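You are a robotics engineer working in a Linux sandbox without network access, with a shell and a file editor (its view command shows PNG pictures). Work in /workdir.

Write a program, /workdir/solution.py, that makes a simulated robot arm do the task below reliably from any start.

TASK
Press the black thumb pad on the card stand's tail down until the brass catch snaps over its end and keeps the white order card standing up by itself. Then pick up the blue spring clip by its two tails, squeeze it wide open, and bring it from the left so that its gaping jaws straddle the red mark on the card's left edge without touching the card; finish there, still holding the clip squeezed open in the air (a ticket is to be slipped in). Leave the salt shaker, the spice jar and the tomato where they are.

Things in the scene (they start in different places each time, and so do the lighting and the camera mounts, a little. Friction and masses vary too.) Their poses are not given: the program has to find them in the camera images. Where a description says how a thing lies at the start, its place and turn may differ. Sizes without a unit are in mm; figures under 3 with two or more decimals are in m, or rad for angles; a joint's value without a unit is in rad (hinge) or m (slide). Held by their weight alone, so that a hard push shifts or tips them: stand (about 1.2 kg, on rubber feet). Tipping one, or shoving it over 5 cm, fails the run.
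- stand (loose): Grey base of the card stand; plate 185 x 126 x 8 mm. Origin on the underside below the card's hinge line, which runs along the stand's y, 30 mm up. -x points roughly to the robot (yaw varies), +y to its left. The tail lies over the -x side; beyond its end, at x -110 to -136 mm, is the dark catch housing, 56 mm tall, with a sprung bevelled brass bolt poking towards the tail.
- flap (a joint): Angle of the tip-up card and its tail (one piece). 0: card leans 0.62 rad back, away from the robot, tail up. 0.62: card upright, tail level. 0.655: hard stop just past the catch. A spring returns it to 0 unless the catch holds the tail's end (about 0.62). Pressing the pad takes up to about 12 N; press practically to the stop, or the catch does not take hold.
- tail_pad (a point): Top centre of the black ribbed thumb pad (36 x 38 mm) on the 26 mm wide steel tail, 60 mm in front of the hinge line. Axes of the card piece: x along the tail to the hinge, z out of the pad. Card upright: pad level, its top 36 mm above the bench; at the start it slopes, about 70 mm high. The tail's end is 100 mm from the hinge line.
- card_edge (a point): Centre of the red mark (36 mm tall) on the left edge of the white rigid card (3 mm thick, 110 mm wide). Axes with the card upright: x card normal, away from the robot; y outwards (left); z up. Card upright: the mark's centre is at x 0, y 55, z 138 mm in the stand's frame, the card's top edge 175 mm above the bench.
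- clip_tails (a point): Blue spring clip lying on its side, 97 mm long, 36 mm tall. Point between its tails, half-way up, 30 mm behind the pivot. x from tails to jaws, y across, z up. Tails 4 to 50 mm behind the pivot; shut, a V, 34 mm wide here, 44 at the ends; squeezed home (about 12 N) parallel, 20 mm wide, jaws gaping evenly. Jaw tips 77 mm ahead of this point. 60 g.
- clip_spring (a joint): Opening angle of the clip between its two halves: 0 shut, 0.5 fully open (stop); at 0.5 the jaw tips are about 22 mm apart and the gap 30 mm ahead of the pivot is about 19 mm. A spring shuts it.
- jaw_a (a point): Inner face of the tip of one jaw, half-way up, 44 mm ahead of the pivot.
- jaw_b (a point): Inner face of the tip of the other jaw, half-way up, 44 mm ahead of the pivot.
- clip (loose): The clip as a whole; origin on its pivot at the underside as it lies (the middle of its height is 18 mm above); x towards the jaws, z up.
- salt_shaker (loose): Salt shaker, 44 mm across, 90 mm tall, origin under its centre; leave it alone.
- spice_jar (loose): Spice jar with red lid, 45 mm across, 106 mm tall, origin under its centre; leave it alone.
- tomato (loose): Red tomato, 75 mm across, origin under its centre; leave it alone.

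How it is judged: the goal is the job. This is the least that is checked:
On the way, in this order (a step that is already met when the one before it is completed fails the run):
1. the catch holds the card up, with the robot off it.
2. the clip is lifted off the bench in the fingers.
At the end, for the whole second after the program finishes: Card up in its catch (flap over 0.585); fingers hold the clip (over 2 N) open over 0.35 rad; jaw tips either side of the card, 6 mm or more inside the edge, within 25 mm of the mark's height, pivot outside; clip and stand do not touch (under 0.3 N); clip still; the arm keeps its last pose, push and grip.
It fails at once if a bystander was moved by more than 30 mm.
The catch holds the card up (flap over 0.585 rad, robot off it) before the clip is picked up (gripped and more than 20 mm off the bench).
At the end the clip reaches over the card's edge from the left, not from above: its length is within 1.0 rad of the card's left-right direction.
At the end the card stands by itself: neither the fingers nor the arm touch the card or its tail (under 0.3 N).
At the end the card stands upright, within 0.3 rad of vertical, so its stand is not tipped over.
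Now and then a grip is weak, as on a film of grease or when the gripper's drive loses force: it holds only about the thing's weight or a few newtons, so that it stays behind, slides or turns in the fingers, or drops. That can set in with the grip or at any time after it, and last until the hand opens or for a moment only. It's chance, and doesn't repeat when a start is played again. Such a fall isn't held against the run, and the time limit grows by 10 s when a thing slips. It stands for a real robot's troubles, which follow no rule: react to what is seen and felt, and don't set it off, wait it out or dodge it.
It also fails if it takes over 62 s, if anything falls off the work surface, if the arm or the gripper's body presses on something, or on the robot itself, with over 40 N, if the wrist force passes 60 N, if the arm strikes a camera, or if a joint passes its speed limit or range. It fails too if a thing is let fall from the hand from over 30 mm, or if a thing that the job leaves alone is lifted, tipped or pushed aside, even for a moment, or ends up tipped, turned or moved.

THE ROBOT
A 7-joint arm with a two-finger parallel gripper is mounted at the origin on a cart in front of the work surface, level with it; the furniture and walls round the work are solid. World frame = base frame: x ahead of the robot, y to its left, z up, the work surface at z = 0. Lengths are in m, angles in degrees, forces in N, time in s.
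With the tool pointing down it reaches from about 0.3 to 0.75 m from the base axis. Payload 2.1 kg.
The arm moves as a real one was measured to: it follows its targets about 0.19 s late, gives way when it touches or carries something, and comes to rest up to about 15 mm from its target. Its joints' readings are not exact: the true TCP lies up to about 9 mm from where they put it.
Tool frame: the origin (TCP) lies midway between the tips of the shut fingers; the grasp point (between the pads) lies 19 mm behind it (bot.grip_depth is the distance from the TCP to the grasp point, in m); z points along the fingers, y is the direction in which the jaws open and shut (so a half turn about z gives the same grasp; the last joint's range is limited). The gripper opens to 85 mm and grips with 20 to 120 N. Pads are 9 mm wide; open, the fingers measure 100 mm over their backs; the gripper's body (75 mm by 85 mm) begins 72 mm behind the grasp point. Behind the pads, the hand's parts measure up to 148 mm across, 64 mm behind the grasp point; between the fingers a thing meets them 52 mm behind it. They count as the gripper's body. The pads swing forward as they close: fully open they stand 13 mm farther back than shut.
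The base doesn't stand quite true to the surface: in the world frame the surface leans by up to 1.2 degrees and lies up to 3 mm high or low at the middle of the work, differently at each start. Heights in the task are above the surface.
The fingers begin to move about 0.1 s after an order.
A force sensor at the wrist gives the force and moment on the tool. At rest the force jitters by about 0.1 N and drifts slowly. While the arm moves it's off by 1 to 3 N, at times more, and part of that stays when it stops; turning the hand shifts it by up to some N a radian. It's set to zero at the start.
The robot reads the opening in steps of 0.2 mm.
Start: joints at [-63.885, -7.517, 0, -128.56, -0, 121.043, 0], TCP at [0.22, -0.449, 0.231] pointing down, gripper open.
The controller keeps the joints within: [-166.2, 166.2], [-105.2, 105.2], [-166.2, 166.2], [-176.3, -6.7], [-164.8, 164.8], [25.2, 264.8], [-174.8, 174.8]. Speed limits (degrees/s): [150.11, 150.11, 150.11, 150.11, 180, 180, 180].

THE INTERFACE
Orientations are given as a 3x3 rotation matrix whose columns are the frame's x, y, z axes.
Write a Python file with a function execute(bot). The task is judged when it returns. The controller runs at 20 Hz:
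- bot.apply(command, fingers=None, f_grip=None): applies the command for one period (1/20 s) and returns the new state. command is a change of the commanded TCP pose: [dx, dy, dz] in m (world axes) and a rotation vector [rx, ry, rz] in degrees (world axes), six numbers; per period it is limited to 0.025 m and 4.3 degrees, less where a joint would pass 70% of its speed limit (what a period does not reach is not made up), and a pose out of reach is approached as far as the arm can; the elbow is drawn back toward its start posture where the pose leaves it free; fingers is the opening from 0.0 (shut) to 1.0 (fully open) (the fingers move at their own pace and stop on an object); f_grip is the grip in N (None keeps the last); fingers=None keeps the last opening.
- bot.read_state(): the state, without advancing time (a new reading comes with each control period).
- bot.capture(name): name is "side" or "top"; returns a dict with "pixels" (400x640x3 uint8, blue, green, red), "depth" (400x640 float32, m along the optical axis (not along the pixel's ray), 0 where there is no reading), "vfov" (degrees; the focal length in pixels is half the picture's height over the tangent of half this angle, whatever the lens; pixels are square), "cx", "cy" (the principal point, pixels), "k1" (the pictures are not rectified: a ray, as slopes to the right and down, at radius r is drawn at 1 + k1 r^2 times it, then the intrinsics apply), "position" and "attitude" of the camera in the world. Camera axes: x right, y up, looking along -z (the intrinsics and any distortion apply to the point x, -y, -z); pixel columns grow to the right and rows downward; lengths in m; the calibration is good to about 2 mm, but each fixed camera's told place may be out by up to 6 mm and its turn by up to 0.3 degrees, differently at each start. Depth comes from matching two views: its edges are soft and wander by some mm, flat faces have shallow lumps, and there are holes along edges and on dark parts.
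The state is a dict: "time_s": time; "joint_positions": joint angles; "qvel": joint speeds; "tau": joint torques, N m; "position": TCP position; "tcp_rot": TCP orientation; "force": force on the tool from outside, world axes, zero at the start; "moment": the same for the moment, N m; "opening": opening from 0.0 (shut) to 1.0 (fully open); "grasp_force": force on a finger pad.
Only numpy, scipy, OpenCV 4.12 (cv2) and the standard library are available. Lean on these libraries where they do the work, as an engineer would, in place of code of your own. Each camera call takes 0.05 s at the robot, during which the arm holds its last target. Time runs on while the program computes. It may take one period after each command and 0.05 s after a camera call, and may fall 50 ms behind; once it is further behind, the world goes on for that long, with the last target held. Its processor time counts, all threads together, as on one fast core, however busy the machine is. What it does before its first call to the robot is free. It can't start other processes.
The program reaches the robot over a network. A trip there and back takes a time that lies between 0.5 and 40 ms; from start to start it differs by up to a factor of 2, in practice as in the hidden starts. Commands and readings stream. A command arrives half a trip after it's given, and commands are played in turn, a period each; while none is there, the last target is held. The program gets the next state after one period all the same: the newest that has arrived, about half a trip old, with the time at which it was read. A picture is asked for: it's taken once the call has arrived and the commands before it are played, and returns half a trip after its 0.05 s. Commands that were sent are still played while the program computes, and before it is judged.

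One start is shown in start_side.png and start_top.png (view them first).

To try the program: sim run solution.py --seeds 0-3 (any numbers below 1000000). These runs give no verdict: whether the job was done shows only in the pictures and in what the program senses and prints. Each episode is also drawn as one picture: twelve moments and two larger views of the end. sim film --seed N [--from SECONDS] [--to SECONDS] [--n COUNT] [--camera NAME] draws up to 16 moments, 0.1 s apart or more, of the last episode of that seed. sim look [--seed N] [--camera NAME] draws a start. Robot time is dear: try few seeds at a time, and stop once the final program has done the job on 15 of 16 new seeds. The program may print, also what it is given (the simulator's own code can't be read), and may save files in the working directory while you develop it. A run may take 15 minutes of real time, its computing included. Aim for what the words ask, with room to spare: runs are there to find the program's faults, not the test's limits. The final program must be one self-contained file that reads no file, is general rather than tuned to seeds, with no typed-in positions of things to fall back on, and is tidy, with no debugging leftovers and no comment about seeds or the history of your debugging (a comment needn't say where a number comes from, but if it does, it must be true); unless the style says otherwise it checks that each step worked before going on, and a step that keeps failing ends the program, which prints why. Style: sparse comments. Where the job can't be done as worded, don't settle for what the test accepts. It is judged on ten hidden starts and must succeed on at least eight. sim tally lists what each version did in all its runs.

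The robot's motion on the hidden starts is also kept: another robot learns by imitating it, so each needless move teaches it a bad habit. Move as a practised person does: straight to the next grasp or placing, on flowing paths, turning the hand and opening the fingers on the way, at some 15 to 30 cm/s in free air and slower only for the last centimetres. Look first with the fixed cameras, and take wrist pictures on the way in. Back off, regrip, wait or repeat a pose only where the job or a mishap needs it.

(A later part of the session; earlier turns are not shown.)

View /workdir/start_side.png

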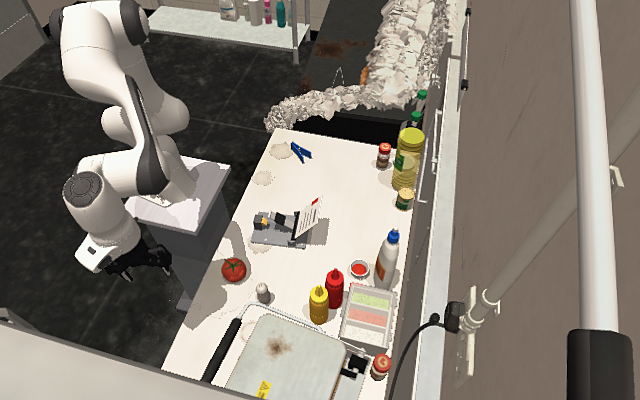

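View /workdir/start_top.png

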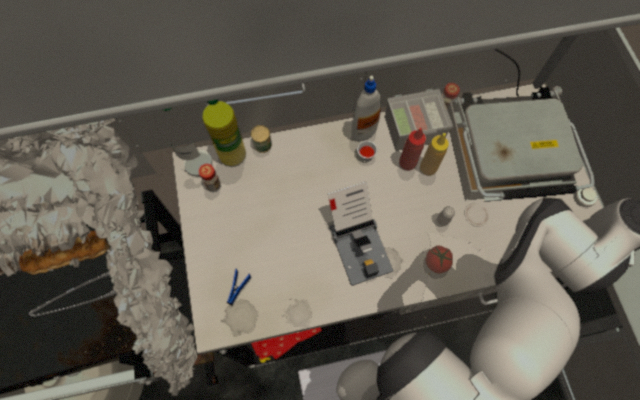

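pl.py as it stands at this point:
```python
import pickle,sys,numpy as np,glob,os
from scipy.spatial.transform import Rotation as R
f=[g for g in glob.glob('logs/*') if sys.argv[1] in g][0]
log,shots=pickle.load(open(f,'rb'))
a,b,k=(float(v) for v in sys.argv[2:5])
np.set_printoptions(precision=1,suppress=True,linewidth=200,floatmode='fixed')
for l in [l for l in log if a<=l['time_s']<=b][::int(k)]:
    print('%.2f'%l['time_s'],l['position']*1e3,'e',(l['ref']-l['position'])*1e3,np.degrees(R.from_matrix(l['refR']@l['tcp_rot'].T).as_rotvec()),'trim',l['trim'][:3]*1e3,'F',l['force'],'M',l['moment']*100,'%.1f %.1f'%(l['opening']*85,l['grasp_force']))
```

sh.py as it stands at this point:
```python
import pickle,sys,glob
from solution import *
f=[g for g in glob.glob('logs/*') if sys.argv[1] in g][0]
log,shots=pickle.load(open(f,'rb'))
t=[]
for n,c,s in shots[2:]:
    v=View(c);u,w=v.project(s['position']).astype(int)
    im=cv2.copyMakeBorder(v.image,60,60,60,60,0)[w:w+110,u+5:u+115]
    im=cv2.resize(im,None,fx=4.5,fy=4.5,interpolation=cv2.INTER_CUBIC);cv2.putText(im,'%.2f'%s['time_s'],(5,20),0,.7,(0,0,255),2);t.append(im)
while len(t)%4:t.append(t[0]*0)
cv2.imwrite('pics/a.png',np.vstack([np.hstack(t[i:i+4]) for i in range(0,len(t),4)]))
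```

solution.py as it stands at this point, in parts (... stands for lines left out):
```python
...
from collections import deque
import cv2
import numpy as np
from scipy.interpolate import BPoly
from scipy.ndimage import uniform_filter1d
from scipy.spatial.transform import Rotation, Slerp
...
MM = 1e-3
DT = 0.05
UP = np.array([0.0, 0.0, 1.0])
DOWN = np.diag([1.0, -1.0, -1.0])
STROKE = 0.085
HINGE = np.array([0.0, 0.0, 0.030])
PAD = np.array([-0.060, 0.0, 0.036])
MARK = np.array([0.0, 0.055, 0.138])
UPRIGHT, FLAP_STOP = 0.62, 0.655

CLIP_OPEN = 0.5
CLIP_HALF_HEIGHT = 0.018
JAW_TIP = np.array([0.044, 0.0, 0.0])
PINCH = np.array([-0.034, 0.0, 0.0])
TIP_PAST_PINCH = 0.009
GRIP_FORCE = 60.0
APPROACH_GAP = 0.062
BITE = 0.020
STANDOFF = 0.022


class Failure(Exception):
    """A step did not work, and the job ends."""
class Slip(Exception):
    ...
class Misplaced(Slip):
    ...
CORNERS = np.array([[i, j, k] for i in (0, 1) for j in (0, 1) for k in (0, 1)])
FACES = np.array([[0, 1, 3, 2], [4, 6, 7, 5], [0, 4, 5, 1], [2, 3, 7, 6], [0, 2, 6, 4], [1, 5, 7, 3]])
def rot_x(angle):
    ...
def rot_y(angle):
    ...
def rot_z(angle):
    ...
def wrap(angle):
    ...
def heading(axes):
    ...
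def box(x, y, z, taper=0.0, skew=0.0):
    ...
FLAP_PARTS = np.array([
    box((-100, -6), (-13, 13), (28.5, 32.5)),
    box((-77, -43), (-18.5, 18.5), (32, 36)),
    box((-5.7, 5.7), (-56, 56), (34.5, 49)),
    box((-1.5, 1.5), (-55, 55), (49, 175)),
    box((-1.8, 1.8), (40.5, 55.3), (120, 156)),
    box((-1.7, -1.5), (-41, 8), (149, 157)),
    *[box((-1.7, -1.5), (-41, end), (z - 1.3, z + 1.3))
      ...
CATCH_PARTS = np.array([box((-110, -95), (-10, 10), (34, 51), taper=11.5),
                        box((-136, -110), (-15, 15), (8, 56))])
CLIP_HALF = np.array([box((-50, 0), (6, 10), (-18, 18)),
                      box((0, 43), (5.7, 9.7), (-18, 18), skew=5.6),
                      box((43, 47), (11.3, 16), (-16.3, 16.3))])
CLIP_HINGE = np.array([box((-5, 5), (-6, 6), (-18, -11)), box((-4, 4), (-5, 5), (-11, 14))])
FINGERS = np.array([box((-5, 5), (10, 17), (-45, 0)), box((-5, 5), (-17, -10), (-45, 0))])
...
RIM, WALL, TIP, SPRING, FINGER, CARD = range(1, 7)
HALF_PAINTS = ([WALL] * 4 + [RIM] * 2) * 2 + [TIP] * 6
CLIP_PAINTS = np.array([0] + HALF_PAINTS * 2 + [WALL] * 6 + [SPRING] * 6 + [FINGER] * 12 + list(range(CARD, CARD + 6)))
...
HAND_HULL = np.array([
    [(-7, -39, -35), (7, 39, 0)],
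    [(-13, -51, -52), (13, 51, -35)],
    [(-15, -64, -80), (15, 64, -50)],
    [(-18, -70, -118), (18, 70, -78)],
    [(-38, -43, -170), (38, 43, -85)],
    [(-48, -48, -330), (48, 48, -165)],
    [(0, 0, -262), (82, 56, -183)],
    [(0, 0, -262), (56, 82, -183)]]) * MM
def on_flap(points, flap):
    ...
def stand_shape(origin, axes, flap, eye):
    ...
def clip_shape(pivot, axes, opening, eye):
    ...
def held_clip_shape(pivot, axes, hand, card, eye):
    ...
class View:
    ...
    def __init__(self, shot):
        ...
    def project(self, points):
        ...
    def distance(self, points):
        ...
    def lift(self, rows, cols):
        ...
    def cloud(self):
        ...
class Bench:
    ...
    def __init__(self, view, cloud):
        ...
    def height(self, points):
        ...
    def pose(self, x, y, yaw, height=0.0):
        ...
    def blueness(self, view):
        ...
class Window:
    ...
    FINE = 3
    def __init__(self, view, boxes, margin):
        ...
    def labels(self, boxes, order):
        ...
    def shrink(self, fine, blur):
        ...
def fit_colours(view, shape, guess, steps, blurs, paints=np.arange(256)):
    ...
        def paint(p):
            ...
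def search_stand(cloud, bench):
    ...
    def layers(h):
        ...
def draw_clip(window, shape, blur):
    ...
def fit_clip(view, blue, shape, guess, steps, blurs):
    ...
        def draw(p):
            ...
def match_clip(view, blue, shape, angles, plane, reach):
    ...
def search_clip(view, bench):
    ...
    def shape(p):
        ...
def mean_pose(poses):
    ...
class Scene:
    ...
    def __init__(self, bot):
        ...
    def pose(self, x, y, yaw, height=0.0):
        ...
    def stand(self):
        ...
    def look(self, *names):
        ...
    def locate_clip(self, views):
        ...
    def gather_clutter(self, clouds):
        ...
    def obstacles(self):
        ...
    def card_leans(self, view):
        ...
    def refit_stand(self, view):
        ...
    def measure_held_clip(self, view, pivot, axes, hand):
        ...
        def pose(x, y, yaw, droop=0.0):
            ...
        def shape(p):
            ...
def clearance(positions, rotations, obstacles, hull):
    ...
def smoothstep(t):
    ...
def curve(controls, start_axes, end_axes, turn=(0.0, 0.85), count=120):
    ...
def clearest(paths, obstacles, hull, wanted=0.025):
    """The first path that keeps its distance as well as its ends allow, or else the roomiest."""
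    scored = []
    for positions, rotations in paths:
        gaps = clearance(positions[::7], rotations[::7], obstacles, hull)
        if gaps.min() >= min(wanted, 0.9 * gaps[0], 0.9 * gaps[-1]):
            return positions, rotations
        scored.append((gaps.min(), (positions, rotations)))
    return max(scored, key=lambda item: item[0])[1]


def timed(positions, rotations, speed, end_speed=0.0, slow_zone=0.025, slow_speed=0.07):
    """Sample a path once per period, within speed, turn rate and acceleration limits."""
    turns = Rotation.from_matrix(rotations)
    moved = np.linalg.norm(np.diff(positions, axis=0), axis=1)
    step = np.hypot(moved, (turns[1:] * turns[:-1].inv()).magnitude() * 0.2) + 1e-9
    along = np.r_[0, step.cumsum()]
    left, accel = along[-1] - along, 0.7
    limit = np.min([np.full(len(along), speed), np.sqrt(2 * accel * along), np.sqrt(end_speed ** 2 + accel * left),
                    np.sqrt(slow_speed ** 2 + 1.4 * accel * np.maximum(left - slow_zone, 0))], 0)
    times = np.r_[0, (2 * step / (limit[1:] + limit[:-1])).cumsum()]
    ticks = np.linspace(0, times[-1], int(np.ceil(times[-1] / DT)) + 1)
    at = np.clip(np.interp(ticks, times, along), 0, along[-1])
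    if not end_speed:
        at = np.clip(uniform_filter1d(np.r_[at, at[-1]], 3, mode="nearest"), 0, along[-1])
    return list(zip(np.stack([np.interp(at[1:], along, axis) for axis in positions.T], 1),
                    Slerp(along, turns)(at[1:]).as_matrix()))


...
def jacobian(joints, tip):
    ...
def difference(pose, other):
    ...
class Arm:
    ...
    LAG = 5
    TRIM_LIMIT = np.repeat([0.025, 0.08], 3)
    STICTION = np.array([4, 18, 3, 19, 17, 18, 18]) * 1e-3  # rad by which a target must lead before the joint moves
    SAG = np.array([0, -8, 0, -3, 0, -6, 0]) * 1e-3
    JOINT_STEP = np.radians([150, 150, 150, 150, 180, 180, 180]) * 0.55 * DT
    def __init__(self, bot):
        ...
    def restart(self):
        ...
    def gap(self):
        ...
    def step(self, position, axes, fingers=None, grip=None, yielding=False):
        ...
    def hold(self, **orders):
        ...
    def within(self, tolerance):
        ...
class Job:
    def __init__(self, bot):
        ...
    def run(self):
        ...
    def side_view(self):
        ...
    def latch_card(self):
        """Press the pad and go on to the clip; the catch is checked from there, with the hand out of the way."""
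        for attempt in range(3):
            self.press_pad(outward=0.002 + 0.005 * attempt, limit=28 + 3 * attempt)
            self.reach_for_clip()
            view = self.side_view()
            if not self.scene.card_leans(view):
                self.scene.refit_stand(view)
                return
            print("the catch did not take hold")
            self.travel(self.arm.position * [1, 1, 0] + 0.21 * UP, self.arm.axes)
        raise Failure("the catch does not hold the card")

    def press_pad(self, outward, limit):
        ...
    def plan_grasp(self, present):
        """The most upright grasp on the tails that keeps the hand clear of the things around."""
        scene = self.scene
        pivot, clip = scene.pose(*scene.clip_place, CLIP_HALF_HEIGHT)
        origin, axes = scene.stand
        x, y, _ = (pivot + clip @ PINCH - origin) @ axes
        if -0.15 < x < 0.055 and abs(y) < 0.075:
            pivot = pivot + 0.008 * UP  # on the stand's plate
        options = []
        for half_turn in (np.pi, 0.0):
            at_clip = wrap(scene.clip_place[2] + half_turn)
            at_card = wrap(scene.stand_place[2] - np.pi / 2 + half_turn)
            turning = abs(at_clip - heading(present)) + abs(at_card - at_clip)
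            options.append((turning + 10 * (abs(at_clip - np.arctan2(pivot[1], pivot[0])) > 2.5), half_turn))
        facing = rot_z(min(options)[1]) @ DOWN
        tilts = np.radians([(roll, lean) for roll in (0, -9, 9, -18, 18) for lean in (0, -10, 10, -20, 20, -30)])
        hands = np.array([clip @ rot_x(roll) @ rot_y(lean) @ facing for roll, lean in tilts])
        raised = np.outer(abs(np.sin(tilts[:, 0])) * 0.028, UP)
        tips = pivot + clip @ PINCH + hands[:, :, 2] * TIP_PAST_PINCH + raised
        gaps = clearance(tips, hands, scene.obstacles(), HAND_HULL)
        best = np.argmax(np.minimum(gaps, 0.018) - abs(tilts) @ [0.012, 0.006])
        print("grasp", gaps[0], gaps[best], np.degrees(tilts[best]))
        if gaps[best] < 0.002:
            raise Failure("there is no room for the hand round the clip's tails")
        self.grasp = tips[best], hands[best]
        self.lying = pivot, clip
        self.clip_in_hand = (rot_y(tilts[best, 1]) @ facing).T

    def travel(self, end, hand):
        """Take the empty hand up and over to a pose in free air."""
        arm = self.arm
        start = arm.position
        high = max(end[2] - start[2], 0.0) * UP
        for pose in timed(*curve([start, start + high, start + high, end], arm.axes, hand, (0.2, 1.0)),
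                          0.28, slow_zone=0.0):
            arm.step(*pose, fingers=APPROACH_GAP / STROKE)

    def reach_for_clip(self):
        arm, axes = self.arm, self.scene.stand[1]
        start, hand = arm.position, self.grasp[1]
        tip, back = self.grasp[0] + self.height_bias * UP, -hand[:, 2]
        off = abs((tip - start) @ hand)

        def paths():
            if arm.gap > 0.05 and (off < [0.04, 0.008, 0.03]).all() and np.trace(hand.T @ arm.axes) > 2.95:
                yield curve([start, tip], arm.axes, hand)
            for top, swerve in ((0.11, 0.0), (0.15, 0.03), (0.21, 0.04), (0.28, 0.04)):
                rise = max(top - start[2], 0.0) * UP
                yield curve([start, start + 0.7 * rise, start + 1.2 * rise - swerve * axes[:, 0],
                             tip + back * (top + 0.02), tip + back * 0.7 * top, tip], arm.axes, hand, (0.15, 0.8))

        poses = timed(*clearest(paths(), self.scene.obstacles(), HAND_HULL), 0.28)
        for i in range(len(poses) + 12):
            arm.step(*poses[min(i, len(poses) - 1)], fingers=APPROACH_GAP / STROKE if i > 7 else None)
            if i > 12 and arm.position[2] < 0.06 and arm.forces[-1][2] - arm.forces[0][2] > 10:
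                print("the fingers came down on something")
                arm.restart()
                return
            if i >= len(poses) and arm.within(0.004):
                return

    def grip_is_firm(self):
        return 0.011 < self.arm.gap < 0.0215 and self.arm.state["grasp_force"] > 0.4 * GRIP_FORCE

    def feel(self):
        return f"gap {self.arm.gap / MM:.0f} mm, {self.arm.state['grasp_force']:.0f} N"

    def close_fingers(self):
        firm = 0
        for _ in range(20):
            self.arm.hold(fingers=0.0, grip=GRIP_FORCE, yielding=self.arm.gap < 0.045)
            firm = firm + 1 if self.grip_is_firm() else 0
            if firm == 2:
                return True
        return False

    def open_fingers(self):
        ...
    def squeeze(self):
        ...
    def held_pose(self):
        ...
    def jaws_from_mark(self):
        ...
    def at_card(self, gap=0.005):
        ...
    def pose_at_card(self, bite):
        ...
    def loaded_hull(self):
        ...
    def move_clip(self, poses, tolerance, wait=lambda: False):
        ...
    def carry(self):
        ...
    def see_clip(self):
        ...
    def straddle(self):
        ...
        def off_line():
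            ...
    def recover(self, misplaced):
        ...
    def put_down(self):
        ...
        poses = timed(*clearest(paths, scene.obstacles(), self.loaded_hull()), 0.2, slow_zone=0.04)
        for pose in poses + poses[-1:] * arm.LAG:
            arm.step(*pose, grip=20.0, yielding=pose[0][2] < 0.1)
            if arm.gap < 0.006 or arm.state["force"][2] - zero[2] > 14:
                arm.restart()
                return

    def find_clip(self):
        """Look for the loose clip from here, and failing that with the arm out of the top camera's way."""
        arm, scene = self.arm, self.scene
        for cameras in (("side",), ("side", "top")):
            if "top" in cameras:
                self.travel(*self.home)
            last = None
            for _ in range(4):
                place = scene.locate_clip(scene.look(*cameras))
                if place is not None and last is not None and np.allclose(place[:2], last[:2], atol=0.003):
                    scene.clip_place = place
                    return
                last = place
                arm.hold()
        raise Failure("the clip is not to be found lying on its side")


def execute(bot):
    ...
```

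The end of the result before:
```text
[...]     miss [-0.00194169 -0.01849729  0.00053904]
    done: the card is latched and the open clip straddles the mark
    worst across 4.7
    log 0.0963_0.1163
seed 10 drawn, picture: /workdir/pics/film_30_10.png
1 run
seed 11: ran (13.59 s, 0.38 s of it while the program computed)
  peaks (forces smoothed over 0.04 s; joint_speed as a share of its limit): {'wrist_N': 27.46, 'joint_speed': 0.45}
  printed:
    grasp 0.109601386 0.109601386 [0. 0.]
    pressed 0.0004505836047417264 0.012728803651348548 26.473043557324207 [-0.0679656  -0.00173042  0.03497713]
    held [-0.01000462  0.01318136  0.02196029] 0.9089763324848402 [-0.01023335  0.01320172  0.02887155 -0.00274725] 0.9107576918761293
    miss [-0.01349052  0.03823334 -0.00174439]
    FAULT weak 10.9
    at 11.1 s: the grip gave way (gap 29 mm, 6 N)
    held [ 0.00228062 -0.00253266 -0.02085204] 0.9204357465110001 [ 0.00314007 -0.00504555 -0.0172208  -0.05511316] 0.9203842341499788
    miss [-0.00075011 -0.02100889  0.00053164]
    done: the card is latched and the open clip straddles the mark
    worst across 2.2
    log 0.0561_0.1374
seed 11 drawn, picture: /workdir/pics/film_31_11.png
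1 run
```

```bash
cd /workdir; cat > sh3.py <<'E'
import pickle,sys,glob
from solution import *
t=[]
for key in sys.argv[1:]:
  f=[g for g in glob.glob('logs/*') if key in g][0]
  log,shots=pickle.load(open(f,'rb'));last=-1
  for n,c,s in shots[2:]:
    if s['time_s']-last<.5: continue
    last=s['time_s']
    v=View(c);u,w=v.project(np.array([.56,.13,.04])).astype(int)
    im=v.image[w-60:w+50,u-60:u+60]
    im=cv2.resize(im,None,fx=4,fy=4,interpolation=cv2.INTER_CUBIC);cv2.putText(im,'%s %.2f'%(key,s['time_s']),(5,20),0,.7,(0,0,255),2);t.append(im)
while len(t)%4:t.append(t[0]*0)
cv2.imwrite('pics/a.png',np.vstack([np.hstack(t[i:i+4]) for i in range(0,len(t),4)]))
E
python3 sh3.py 0.0809 0.0735 0.0561; python3 pl.py 0.0809 8.3 14.6 3 | cut -c1-170
```

View /workdir/pics/a.png

```text
8.34 [658.9 202.1  67.4] e [-18.5 -10.2  15.8] [ 0.5  0.4 14.3] trim [1.8 0.9 0.1] F [-1.0  3.6 -0.3] M [-8.4 24.1 -4.7] 17.6 56.2
8.49 [648.8 191.3  80.6] e [-16.2  -7.1  11.4] [ 0.4  0.1 15.0] trim [1.0 1.0 0.1] F [-3.1  3.1  0.8] M [-16.5  24.6  -6.3] 17.6 56.2
8.64 [638.2 182.5  88.1] e [-10.8  -3.8   9.0] [ 0.3 -0.1 11.5] trim [0.5 1.4 0.1] F [-3.6  3.8 -0.6] M [-18.7  20.4  -6.3] 38.4 2.0
8.79 [631.3 176.6  94.4] e [-4.0  2.0  2.7] [ 0.2 -0.2  3.8] trim [0.0 2.1 0.4] F [-4.0  3.0  0.8] M [-28.3  22.5  -9.6] 59.4 0.0
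8.94 [630.5 177.0  98.1] e [-2.7  1.4 -4.7] [0.2 0.3 0.9] trim [-0.3  2.3  0.6] F [-3.8  3.9  0.1] M [-19.6  18.5  -8.5] 39.2 0.0
9.09 [627.9 177.8  95.4] e [  2.4   0.8 -18.8] [ 0.4 -0.0 -0.1] trim [-0.3  2.3  0.6] F [-4.7  3.1  0.5] M [-20.3  17.6  -9.4] 16.8 0.0
9.24 [625.7 176.9  81.0] e [-0.2  0.1  6.0] [0.0 0.0 0.1] trim [-0.3  2.3  0.6] F [-4.0  2.9  0.8] M [-24.7  24.2  -7.0] 0.0 0.0
9.39 [625.9 177.3  69.6] e [-0.4 -0.3 17.3] [ 0.0 -0.0  0.1] trim [-0.3  2.3  0.6] F [-3.5  3.5 -1.3] M [-25.1  20.4  -6.3] 13.4 0.0
9.54 [628.3 178.0  77.6] e [-2.8 -1.0  9.4] [-0.1  0.5  0.3] trim [-0.3  2.3  0.6] F [-3.7  3.3  0.0] M [-20.4  15.5  -7.7] 35.7 0.0
9.69 [629.2 178.2  84.3] e [-3.7 -1.2  2.6] [-0.1  0.8  0.4] trim [-0.9  2.1  1.5] F [-3.5  3.1  0.1] M [-21.9  16.2  -9.8] 58.1 0.0
9.95 [626.9 177.3  91.3] e [-1.4 -0.3 -0.4] [-0.0  0.4  0.0] trim [-1.5  1.9  1.4] F [-3.4  3.3  0.5] M [-20.5  16.8 -10.1] 61.9 0.0
10.10 [627.3 177.1  93.5] e [ 1.3  2.7 13.9] [-0.1  0.4  0.2] trim [-1.7  1.9  0.7] F [-4.4  3.0 -0.6] M [-24.4  20.4  -8.0] 61.9 0.0
10.25 [632.6 180.0 107.1] e [  7.4  10.7 -13.0] [-1.9  1.8 -3.3] trim [-2.1  1.8  0.0] F [-3.4  3.1  0.8] M [-25.2  14.6  -8.7] 61.9 0.0
10.40 [632.6 186.2 108.5] e [  9.6   6.6 -39.1] [-3.9  2.6 -7.3] trim [-2.3  1.7 -0.3] F [-2.4  3.3  1.5] M [-17.9  12.8  -7.1] 61.9 0.0
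10.55 [629.0 191.5  83.5] e [ 13.8   1.9 -34.8] [-3.5  1.8 -6.9] trim [-1.9  1.8 -0.6] F [-3.9  4.0  0.5] M [-12.6  10.3  -6.5] 61.9 0.0
10.70 [629.0 195.2  53.7] e [ 13.7  -1.6 -21.3] [-2.0  0.4 -3.8] trim [-1.1  1.8 -0.9] F [-3.6  4.1 -2.2] M [-5.9  7.1 -5.1] 61.9 0.0
10.85 [633.2 195.8  32.4] e [  9.5  -2.3 -10.8] [-0.9 -0.4 -1.4] trim [ 0.1  1.6 -0.5] F [-2.3  3.1  0.4] M [-3.5  5.2 -8.0] 61.9 0.0
11.05 [640.0 194.2  29.4] e [-4.5  1.3 -0.7] [0.2 0.4 0.5] trim [ 0.3  1.6 -0.4] F [-2.9  3.9  0.7] M [-4.2  0.8 -6.3] 61.9 0.0
11.26 [639.8 194.7  29.5] e [-4.3  0.8  7.2] [0.2 0.4 0.4] trim [-0.7  1.8 -0.6] F [-2.5  3.1  0.5] M [-14.0  -1.2  -7.3] 61.9 0.3
11.41 [637.4 195.3  32.2] e [-1.8  0.1 26.6] [ 0.3 -0.0  0.2] trim [-1.2  1.9 -0.6] F [-2.7  3.4 -1.1] M [-4.0  5.9 -6.7] 61.9 0.0
11.56 [636.8 195.2  48.1] e [ 0.9 -0.6 46.4] [ 0.2 -0.2 -0.7] trim [-1.2  1.9 -0.6] F [-3.3  2.5 -2.2] M [-6.5  7.8 -6.7] 61.9 0.0
11.71 [644.2 197.0  86.0] e [ 2.6 -6.6  1.9] [-0.5  0.5 -1.9] trim [-1.5  1.8 -0.7] F [-4.2  3.6 -1.3] M [-2.0  7.6 -6.5] 61.9 0.0
11.86 [650.6 193.5 108.9] e [ -2.7  -3.9 -51.4] [-0.6  1.2 -1.7] trim [-2.2  1.6 -1.0] F [-2.3  3.7  5.2] M [ -0.8 -12.0  -6.9] 61.9 0.0
12.01 [641.7 186.7  75.3] e [  6.2   2.7 -38.4] [-0.0 -0.6 -1.1] trim [-2.3  1.6 -1.5] F [-2.3  2.2  2.8] M [-6.2  4.9 -6.5] 61.9 0.0
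12.16 [634.6 184.9  30.1] e [13.2  4.4 -5.2] [ 0.3 -1.8 -0.7] trim [-1.6  1.9 -1.5] F [-4.1  3.7 -3.5] M [-5.9  3.5 -6.0] 61.9 0.0
12.36 [640.3 183.4  28.5] e [-3.5  0.2 -1.5] [-0.1  0.6  0.1] trim [-1.2  2.1 -1.2] F [-3.0  3.0  3.8] M [-28.0   3.2  -7.5] 62.1 1.7
12.56 [640.1 183.4  28.5] e [-0.3  1.0 -6.6] [0.0 0.3 0.6] trim [-2.1  2.2 -1.5] F [-2.1  3.3  3.7] M [-20.2 -17.7  -4.5] 62.1 2.0
12.71 [640.0 183.5  28.4] e [  3.7   1.8 -13.4] [ 0.4 -0.5  1.5] trim [-2.6  2.2 -1.8] F [-3.3  2.1  4.3] M [-50.3  21.6  -9.3] 62.1 2.3
12.86 [641.5 183.1  26.4] e [  6.3   3.3 -18.4] [ 0.5 -0.7  1.0] trim [-2.7  2.4 -2.8] F [-2.0  2.1  4.9] M [-42.9 -20.5  -6.0] 62.1 1.8
13.01 [643.4 183.9  14.1] e [ 6.3  3.0 -9.1] [ 0.3 -0.4  0.1] trim [-2.4  2.7 -4.3] F [-2.6  3.7  0.3] M [-3.6  3.2 -8.2] 61.9 0.0
13.16 [644.6 184.6   1.2] e [5.1 2.3 3.6] [ 0.2 -0.3  0.0] trim [-1.5  3.3 -4.5] F [-3.6  3.1 -0.4] M [-2.9  2.3 -7.1] 61.9 0.0
13.31 [646.7 185.2  -1.0] e [3.0 1.6 5.8] [ 0.2 -0.3  0.0] trim [-0.4  3.8 -3.2] F [-3.2  2.8 -0.6] M [-4.4  9.8 -7.0] 61.9 0.0
13.46 [653.2 187.1   4.5] e [-3.5 -0.3  0.3] [-0.0  0.5  0.0] trim [-0.2  4.0 -2.2] F [-3.1  3.8 -0.1] M [-3.8  2.6 -5.4] 61.9 0.0
13.61 [653.9 187.5   6.5] e [-4.1 -0.6 -1.7] [ 0.0  0.5 -0.0] trim [-1.3  3.9 -2.5] F [-2.1  3.7 -0.3] M [-6.4 -6.5 -5.8] 48.7 0.3
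13.76 [651.8 187.0   6.2] e [-2.1 -0.2 -1.4] [ 0.1  0.2 -0.0] trim [-1.6  3.8 -2.6] F [-2.8  2.7  2.6] M [-31.0   0.9  -4.8] 35.5 54.5
13.91 [651.9 187.0   6.3] e [-2.1 -0.2 -1.4] [ 0.1  0.2 -0.0] trim [-1.6  3.8 -2.6] F [-2.8  2.9  2.5] M [-21.4   0.9  -6.1] 35.5 54.5
14.06 [651.9 187.1   6.3] e [-2.1 -0.2 -1.4] [ 0.1  0.2 -0.0] trim [-1.6  3.8 -2.6] F [-2.7  2.7  2.6] M [-23.0   0.6  -6.3] 35.5 54.5
14.21 [651.9 187.1   6.3] e [-2.1 -0.2 -1.4] [ 0.1  0.2 -0.0] trim [-1.6  3.8 -2.6] F [-2.6  2.7  2.4] M [-23.6  -2.3  -3.2] 35.5 54.5
14.36 [651.9 187.0   6.3] e [-2.1 -0.2 -1.4] [ 0.1  0.2 -0.0] trim [-1.6  3.8 -2.6] F [-2.4  2.8  2.5] M [-22.7  -1.1  -4.7] 35.5 54.5
14.51 [651.9 187.0   6.3] e [-2.1 -0.2 -1.4] [ 0.1  0.2 -0.0] trim [-1.6  3.8 -2.6] F [-2.7  2.8  2.4] M [-21.8   0.4  -4.2] 35.5 54.5
```

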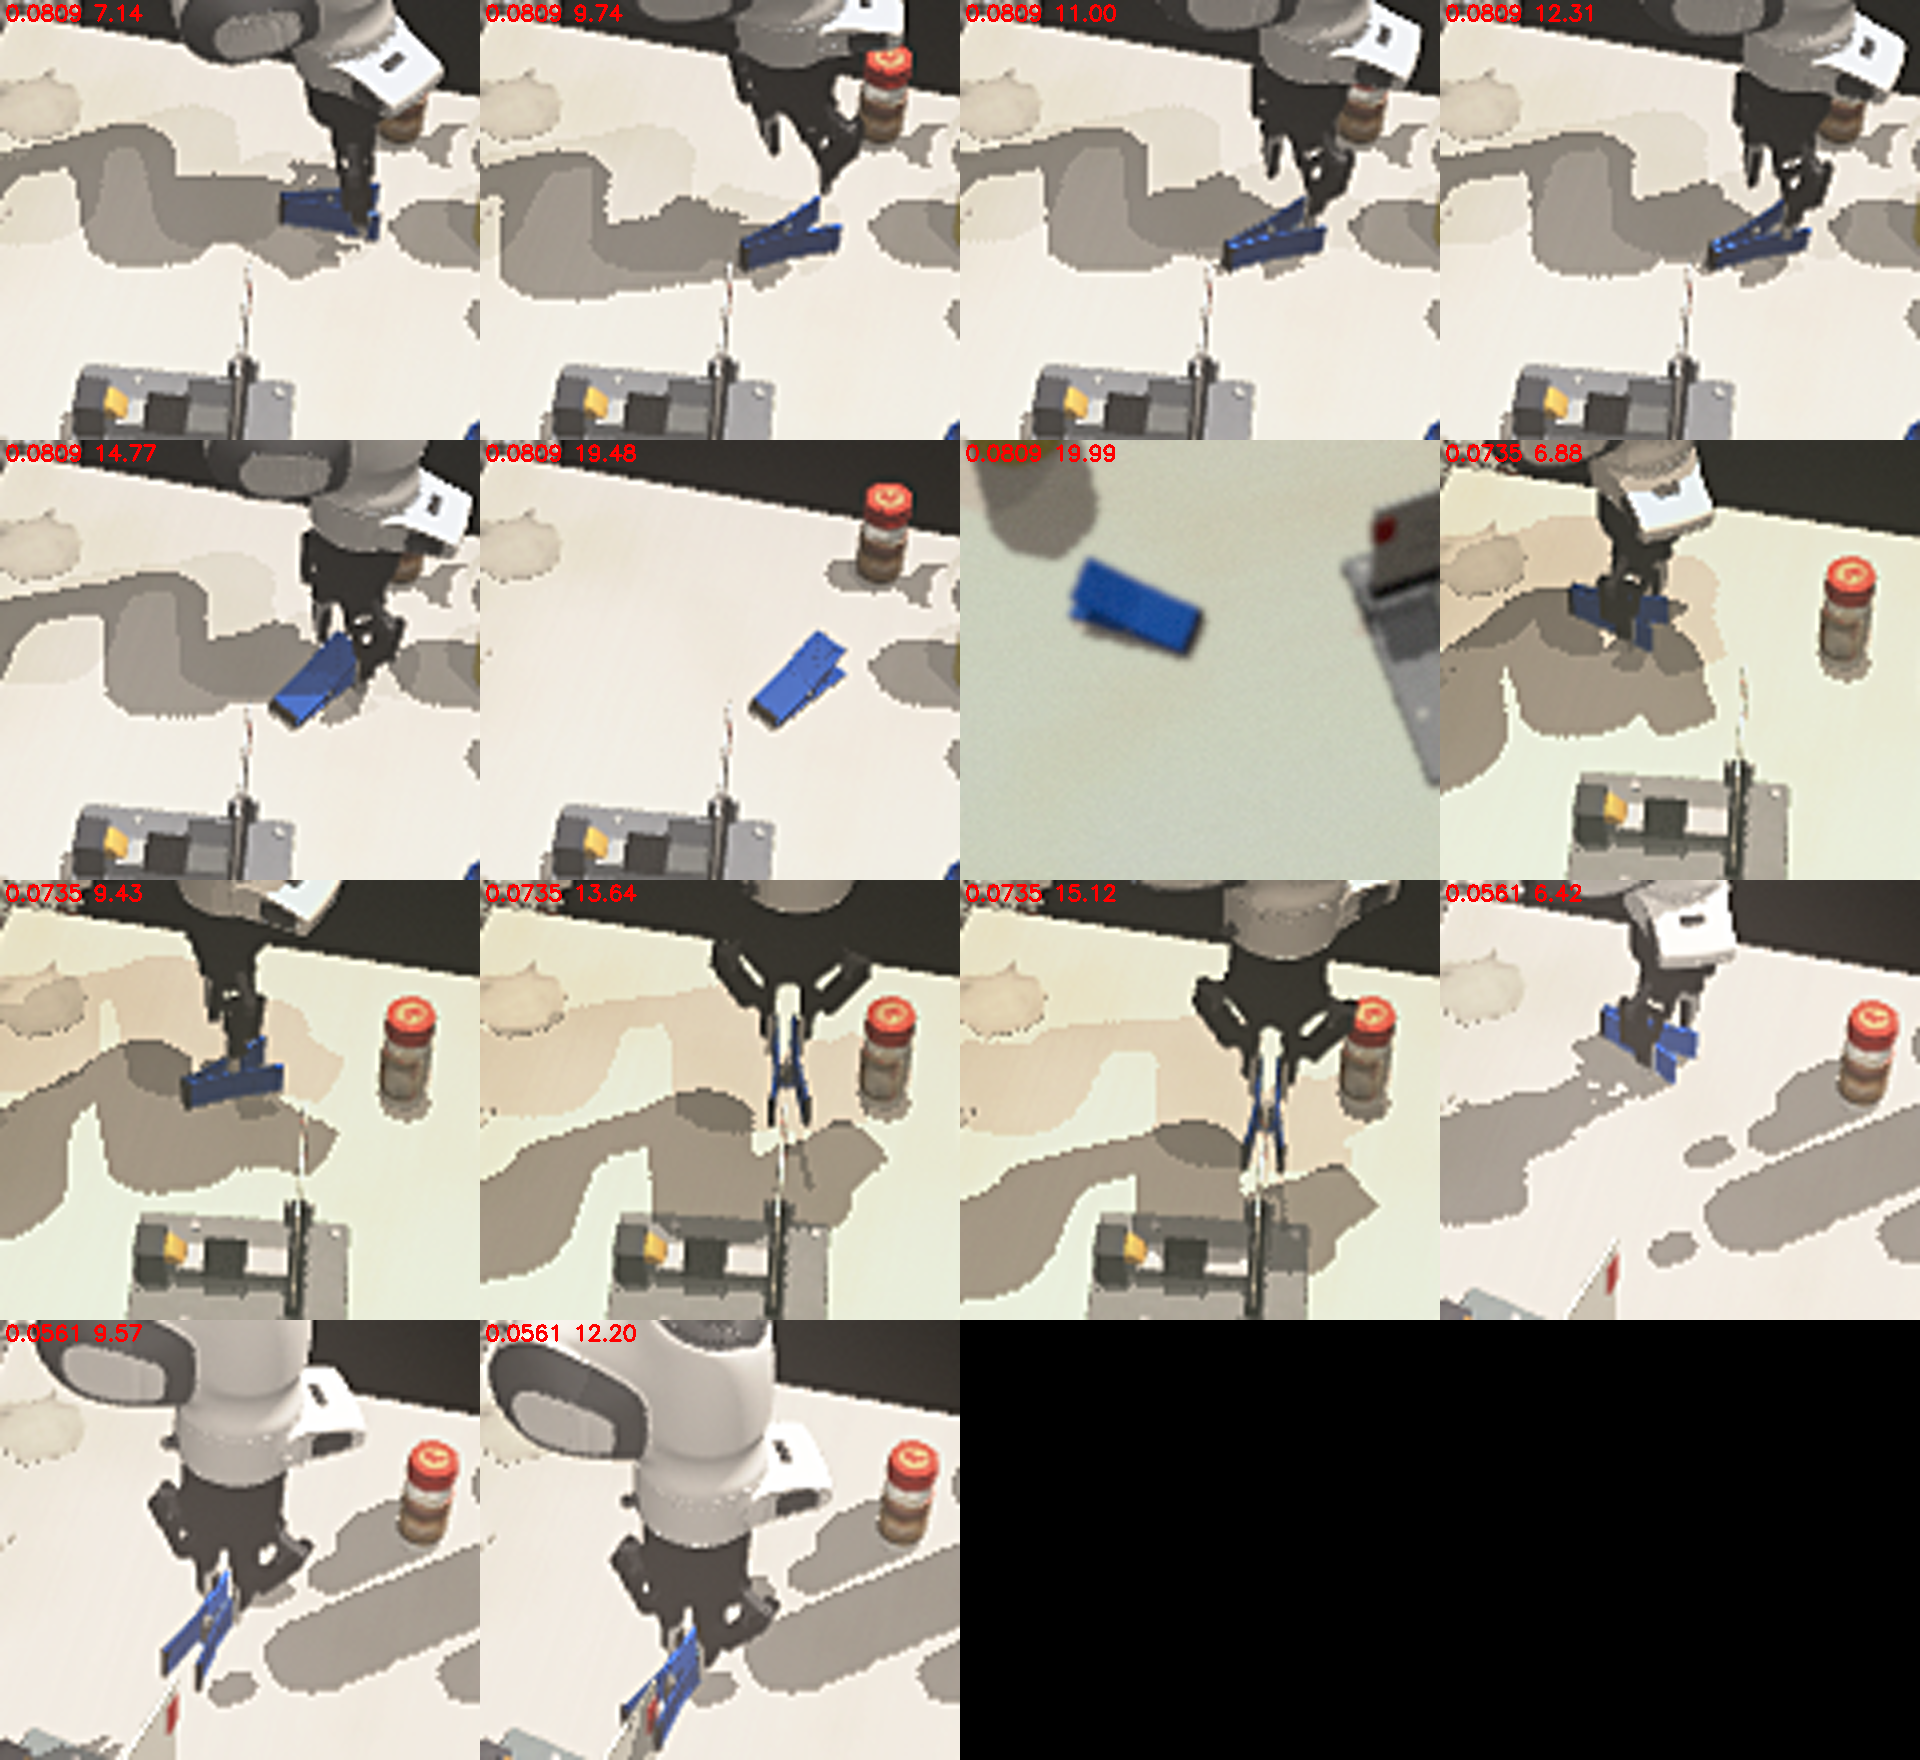

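```bash
cd /workdir; python3 - <<'E'
s=open('solution.py').read()
def rep(a,b):
    global s
    assert s.count(a)==1,a
    s=s.replace(a,b)
def between(a,b,new):
    global s
    i=s.index(a); j=s.index(b,i) if b else len(s)
    s=s[:i]+new+s[j:]
between("    moved = np.linalg.norm(np.diff(positions","    times = np.r_",'''    moves = np.diff(positions, axis=0)
    step = np.hypot(np.linalg.norm(moves, axis=1), (turns[1:] * turns[:-1].inv()).magnitude() * 0.2) + 1e-9
    along = np.r_[0, step.cumsum()]
    bend = np.linalg.norm(np.diff(moves / step[:, None], axis=0), axis=1) / step[1:]
    caps = np.r_[0, np.clip(np.sqrt(0.9 / (bend + 1e-6)), 0.03, speed), end_speed]
    caps = np.where(along[-1] - along < slow_zone, np.minimum(caps, slow_speed), caps)
    apart = along[:, None] - along
    limit = np.sqrt((caps ** 2 + 2 * np.where(apart > 0, 0.7, -0.45) * apart).min(1))
''')
rep("positions[::7], rotations[::7]","positions[4::5], rotations[4::5]")
rep("APPROACH_GAP = 0.062","WIDE_GAP, NARROW_GAP = 0.076, 0.062")
rep("        self.lying = pivot, clip\n","        self.approach_gap = WIDE_GAP if gaps[best] > 0.025 else NARROW_GAP\n        self.lying = pivot, clip\n")
s=s.replace("APPROACH_GAP","self.approach_gap")
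between("        off = abs((tip - start)","    def grip_is_firm",'''        off = abs((tip - start) @ hand)

        def paths():
            if arm.gap > 0.05 and (off < [0.04, 0.008, 0.012]).all() and np.trace(hand.T @ arm.axes) > 2.95:
                yield curve([start, tip], arm.axes, hand)
            lowest = np.interp(np.hypot(*off[:2]), [0.03, 0.15], [0.07, 0.12])
            for top, swerve in ((lowest, 0.0), (0.15, 0.03), (0.21, 0.04), (0.28, 0.04)):
                rise = max(top - start[2], 0.0) * UP
                yield curve([start, start + 0.7 * rise, start + 1.2 * rise - swerve * axes[:, 0],
                             tip + back * (top + 0.02), tip + back * 0.7 * top, tip + back * 0.4 * top, tip],
                            arm.axes, hand, (0.15, 0.7))

        poses, i = timed(*clearest(paths(), self.scene.obstacles(), HAND_HULL), 0.28), 0
        for tick in range(len(poses) + 30):
            arm.step(*poses[min(i, len(poses) - 1)], fingers=self.approach_gap / STROKE if tick > 7 else None)
            if 2 * i > len(poses) and arm.position[2] < 0.06 and arm.forces[-1][2] - arm.forces[0][2] > 10:
                print("the fingers came down on something")
                arm.restart()
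                return
            if i >= len(poses) and arm.within(0.004):
                return
            # The fingers go down past the top of the tails only once they are in line with them.
            ahead, miss = (tip - arm.position) @ hand, (tip - arm.state["position"]) @ hand
            entering = 0.018 < ahead[2] < 0.032 and miss[2] > ahead[2]
            if entering and (abs(miss[1]) > 0.006 or abs(miss[0]) > 0.010): print("gate", miss)
            i += not (entering and (abs(miss[1]) > 0.006 or abs(miss[0]) > 0.010))

''')
rep("for _ in range(20):\n            self.arm.hold(fingers=0.0","for _ in range(18):\n            self.arm.hold(fingers=0.0")
between("    def find_clip","            last = None",'''    def find_clip(self):
        """Look for the loose clip from here, then with the hand raised, then with the arm out of the way."""
        arm, scene = self.arm, self.scene
        for pose, cameras in ((None, ["side"]), (self.raised(), ["side"]), (self.home, ["side", "top"])):
            if pose:
                self.travel(*pose)
''')
rep("self.travel(self.arm.position * [1, 1, 0] + 0.21 * UP, self.arm.axes)","self.travel(*self.raised())")
between("    def travel(self","    def reach_for_clip",'''    def raised(self):
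        """The present pose, lifted above the card's top."""
        return np.r_[self.arm.position[:2], 0.22], self.arm.axes

    def travel(self, end, hand):
        """Take the empty hand straight to a pose in free air."""
        arm = self.arm
        for pose in timed(*curve([arm.position, end], arm.axes, hand), 0.28, slow_zone=0.0):
            arm.step(*pose)

''')
open('solution.py','w').write(s)
E
echo "8 lift 60" > fault.txt; sim run dev.py --seeds 9 | cut -c1-170 | grep -v refit; echo "8 0.03 60" > fault.txt; sim run dev.py --seeds 12,13 | cut -c1-170| grep -v refit;  : > fault.txt; sim run dev.py --seeds 14-17 | cut -c1-170| grep -v refit
```

```text
seed 9: ran (23.12 s, 0.36 s of it while the program computed)
  peaks (forces smoothed over 0.04 s; joint_speed as a share of its limit): {'wrist_N': 49.56, 'joint_speed': 0.48}
  printed:
    grasp 0.0111663565 0.03192464 [ 0. 10.]
    pressed 0.0005186865876542698 0.015623484686581694 42.42307368139306 [-0.06274643  0.00156616  0.03565254]
    FAULT 8 8.7083
    at 8.9 s: the grip gave way (gap 31 mm, 6 N)
    grasp 0.021323595 0.021323595 [0. 0.]
    gate [0.01031365 0.00808645 0.04733018]
    gate [0.00864392 0.00864616 0.04227443]
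    gate [0.00689467 0.00874906 0.03745789]
    gate [0.00513645 0.00840965 0.03316926]
    gate [0.00357183 0.00758772 0.02977269]
    at 13.0 s: the fingers did not get down round the tails
    grasp 0.022979923 0.022979923 [0. 0.]
    the fingers came down on something
    at 15.0 s: no firm grip (gap 37 mm, 60 N)
    stopped: the clip is not to be found lying on its side
    log 0.0809_0.1351
seed 9 drawn, picture: /workdir/pics/film_32_9.png
1 run
seed 12: ran (18.99 s, 0.66 s of it while the program computed)
  peaks (forces smoothed over 0.04 s; joint_speed as a share of its limit): {'wrist_N': 35.67, 'joint_speed': 0.43}
  printed:
    grasp 0.026811266 0.026811266 [0. 0.]
    pressed -0.0002716728266689075 0.016012247351891322 32.60392775944638 [-0.07033957 -0.00324704  0.03458727]
    gate [ 0.00875235 -0.00841755  0.06315406]
    FAULT 8 9.875
    at 10.1 s: the grip gave way (gap 30 mm, 6 N)
    stopped: the clip is not to be found lying on its side
    log 0.0523_0.1354
seed 13: ran (18.96 s, 0.59 s of it while the program computed)
  peaks (forces smoothed over 0.04 s; joint_speed as a share of its limit): {'wrist_N': 28.87, 'joint_speed': 0.52}
  printed:
    grasp 0.06468259 0.06468259 [0. 0.]
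    pressed -0.0007812138010393002 0.012243112030878023 20.20766622281624 [-0.06254741 -0.00246668  0.03319589]
    gate [ 0.00474166 -0.01294804  0.05355269]
    gate [ 0.00818673 -0.01014153  0.04541032]
    gate [ 0.00993867 -0.00873833  0.03764804]
    gate [ 0.00614229 -0.00805016  0.024334  ]
    gate [ 0.00176919 -0.00623648  0.02503962]
    FAULT 8 10.5833
    at 10.8 s: the grip gave way (gap 30 mm, 6 N)
    grasp 0.00059552863 0.020566784 [ 9. 20.]
    gate [0.00982931 0.00710741 0.04143023]
    gate [0.01167745 0.00849513 0.03570146]
    gate [0.01181346 0.00763623 0.03077104]
    gate [0.01024572 0.00618226 0.0270251 ]
    held [-0.00743834  0.00195162  0.1242966 ] 0.88481249115104 [-0.00727431  0.00084696  0.12281724 -0.00984037] 0.8987292457437124
    miss [-0.00247002  0.0236642  -0.00407646]
    held [ 0.00227217 -0.00767499 -0.04004175] 0.8846145771340066 [ 0.00241336 -0.00858497 -0.03838065 -0.0137556 ] 0.8705597125506714
    miss [-0.00145435 -0.02415913 -0.00143544]
    done: the card is latched and the open clip straddles the mark
    worst across 1.5
    log 0.1045_0.1090
seed 12 drawn, picture: /workdir/pics/film_34_12.png
seed 13 drawn, picture: /workdir/pics/film_34_13.png
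2 run
seed 14: ran (12.77 s, 0.46 s of it while the program computed)
  peaks (forces smoothed over 0.04 s; joint_speed as a share of its limit): {'wrist_N': 39.84, 'joint_speed': 0.44}
  printed:
    grasp 0.050484207 0.050484207 [0. 0.]
    pressed 0.0035195824705533466 0.017889687177994766 37.38171832718449 [-0.06251578  0.00075433  0.03827805]
    gate [0.01042372 0.00033094 0.05367793]
    gate [0.01214277 0.00074702 0.04247211]
    gate [0.01339885 0.00039891 0.03272287]
    held [-0.00579577  0.0108854   0.13329846] 0.8381041675572529 [-0.00565604  0.0090308   0.13252636 -0.04840251] 0.8398888806504221
    miss [ 0.00246804  0.03442999 -0.00131269]
    held [ 0.00013922 -0.0040302  -0.01152287] 0.901054037771306 [ 0.00021217 -0.00907344 -0.00881169 -0.07222775] 0.9142514835492095
    miss [ 0.00032833 -0.01800321 -0.00160664]
    done: the card is latched and the open clip straddles the mark
    worst across 1.1
    log 0.0530_0.1358
seed 15: ran (12.82 s, 0.45 s of it while the program computed)
  peaks (forces smoothed over 0.04 s; joint_speed as a share of its limit): {'wrist_N': 37.1, 'joint_speed': 0.56}
  printed:
    grasp 0.012472652 0.024451312 [9. 0.]
    pressed 0.004365690511097961 0.01914028814288076 36.95980460478796 [-0.06048521 -0.00563623  0.03912259]
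    gate [ 0.0055475  -0.00664916  0.07803495]
    gate [ 0.01113076 -0.00288948  0.02215515]
    held [-0.00971515  0.01787484  0.14564631] 0.9130377370870408 [-0.00793026  0.01239745  0.14595144 -0.10302364] 0.934956817753931
    miss [ 0.00066626  0.04544104 -0.00029831]
    held [ 0.00196472 -0.00607866 -0.01463172] 0.9324481924633821 [ 0.00239053 -0.01073365  0.00992913 -0.08726382] 0.9514972378231114
    miss [-0.0028123  -0.02161514 -0.00031959]
    done: the card is latched and the open clip straddles the mark
    worst across 1.5
    log 0.0641_0.0946
seed 16: ran (12.37 s, 0.47 s of it while the program computed)
  peaks (forces smoothed over 0.04 s; joint_speed as a share of its limit): {'wrist_N': 28.5, 'joint_speed': 0.41}
  printed:
    grasp 0.11294977 0.11294977 [0. 0.]
    pressed 0.0015955463129399064 0.014450137535403147 32.68525600343372 [-0.06187762 -0.00098946  0.03635072]
    gate [ 0.01095524 -0.00050355  0.05582952]
    gate [0.01094538 0.00296531 0.04622986]
    gate [0.01112729 0.0045839  0.03738626]
    held [-0.00595013  0.00307616 -0.00711123] 0.8949633370003384 [-0.00524897 -0.00382285  0.01215222 -0.10481254] 0.9091304032392743
    miss [-0.00697539  0.02823124 -0.00120281]
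    held [ 0.00290903 -0.00231523 -0.02125223] 0.8939552545856468 [ 0.00351847 -0.00901399 -0.00394924 -0.11208063] 0.9262567225030958
    miss [ 0.00300364 -0.01676686 -0.00034815]
    done: the card is latched and the open clip straddles the mark
    worst across 4.8
    log 0.0669_0.1364
seed 17: ran (12.32 s, 0.3 s of it while the program computed)
  peaks (forces smoothed over 0.04 s; joint_speed as a share of its limit): {'wrist_N': 30.26, 'joint_speed': 0.43}
  printed:
    grasp 0.057804473 0.057804473 [0. 0.]
    pressed 0.0030392237538943503 0.0030392237538943503 23.00267117622616 [-0.0663463  -0.00143907  0.03767086]
    held [-0.0106422   0.00854865  0.00508148] 0.8794282560162268 [-0.00973612  0.00026192  0.01239398 -0.10996047] 0.890010213692718
    miss [-0.00989034  0.03695286 -0.00125073]
    held [ 0.00279171 -0.00614732 -0.01901398] 0.8874945748679971 [ 0.00305023 -0.00914307 -0.01695021 -0.06233864] 0.8907128224136986
    miss [-8.96678090e-05 -1.91111013e-02 -1.09033410e-03]
    done: the card is latched and the open clip straddles the mark
    worst across 1.1
    log 0.0802_0.1177
seed 14 drawn, picture: /workdir/pics/film_38_14.png
seed 15 drawn, picture: /workdir/pics/film_38_15.png
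seed 16 drawn, picture: /workdir/pics/film_38_16.png
seed 17 drawn, picture: /workdir/pics/film_38_17.png
4 run
```

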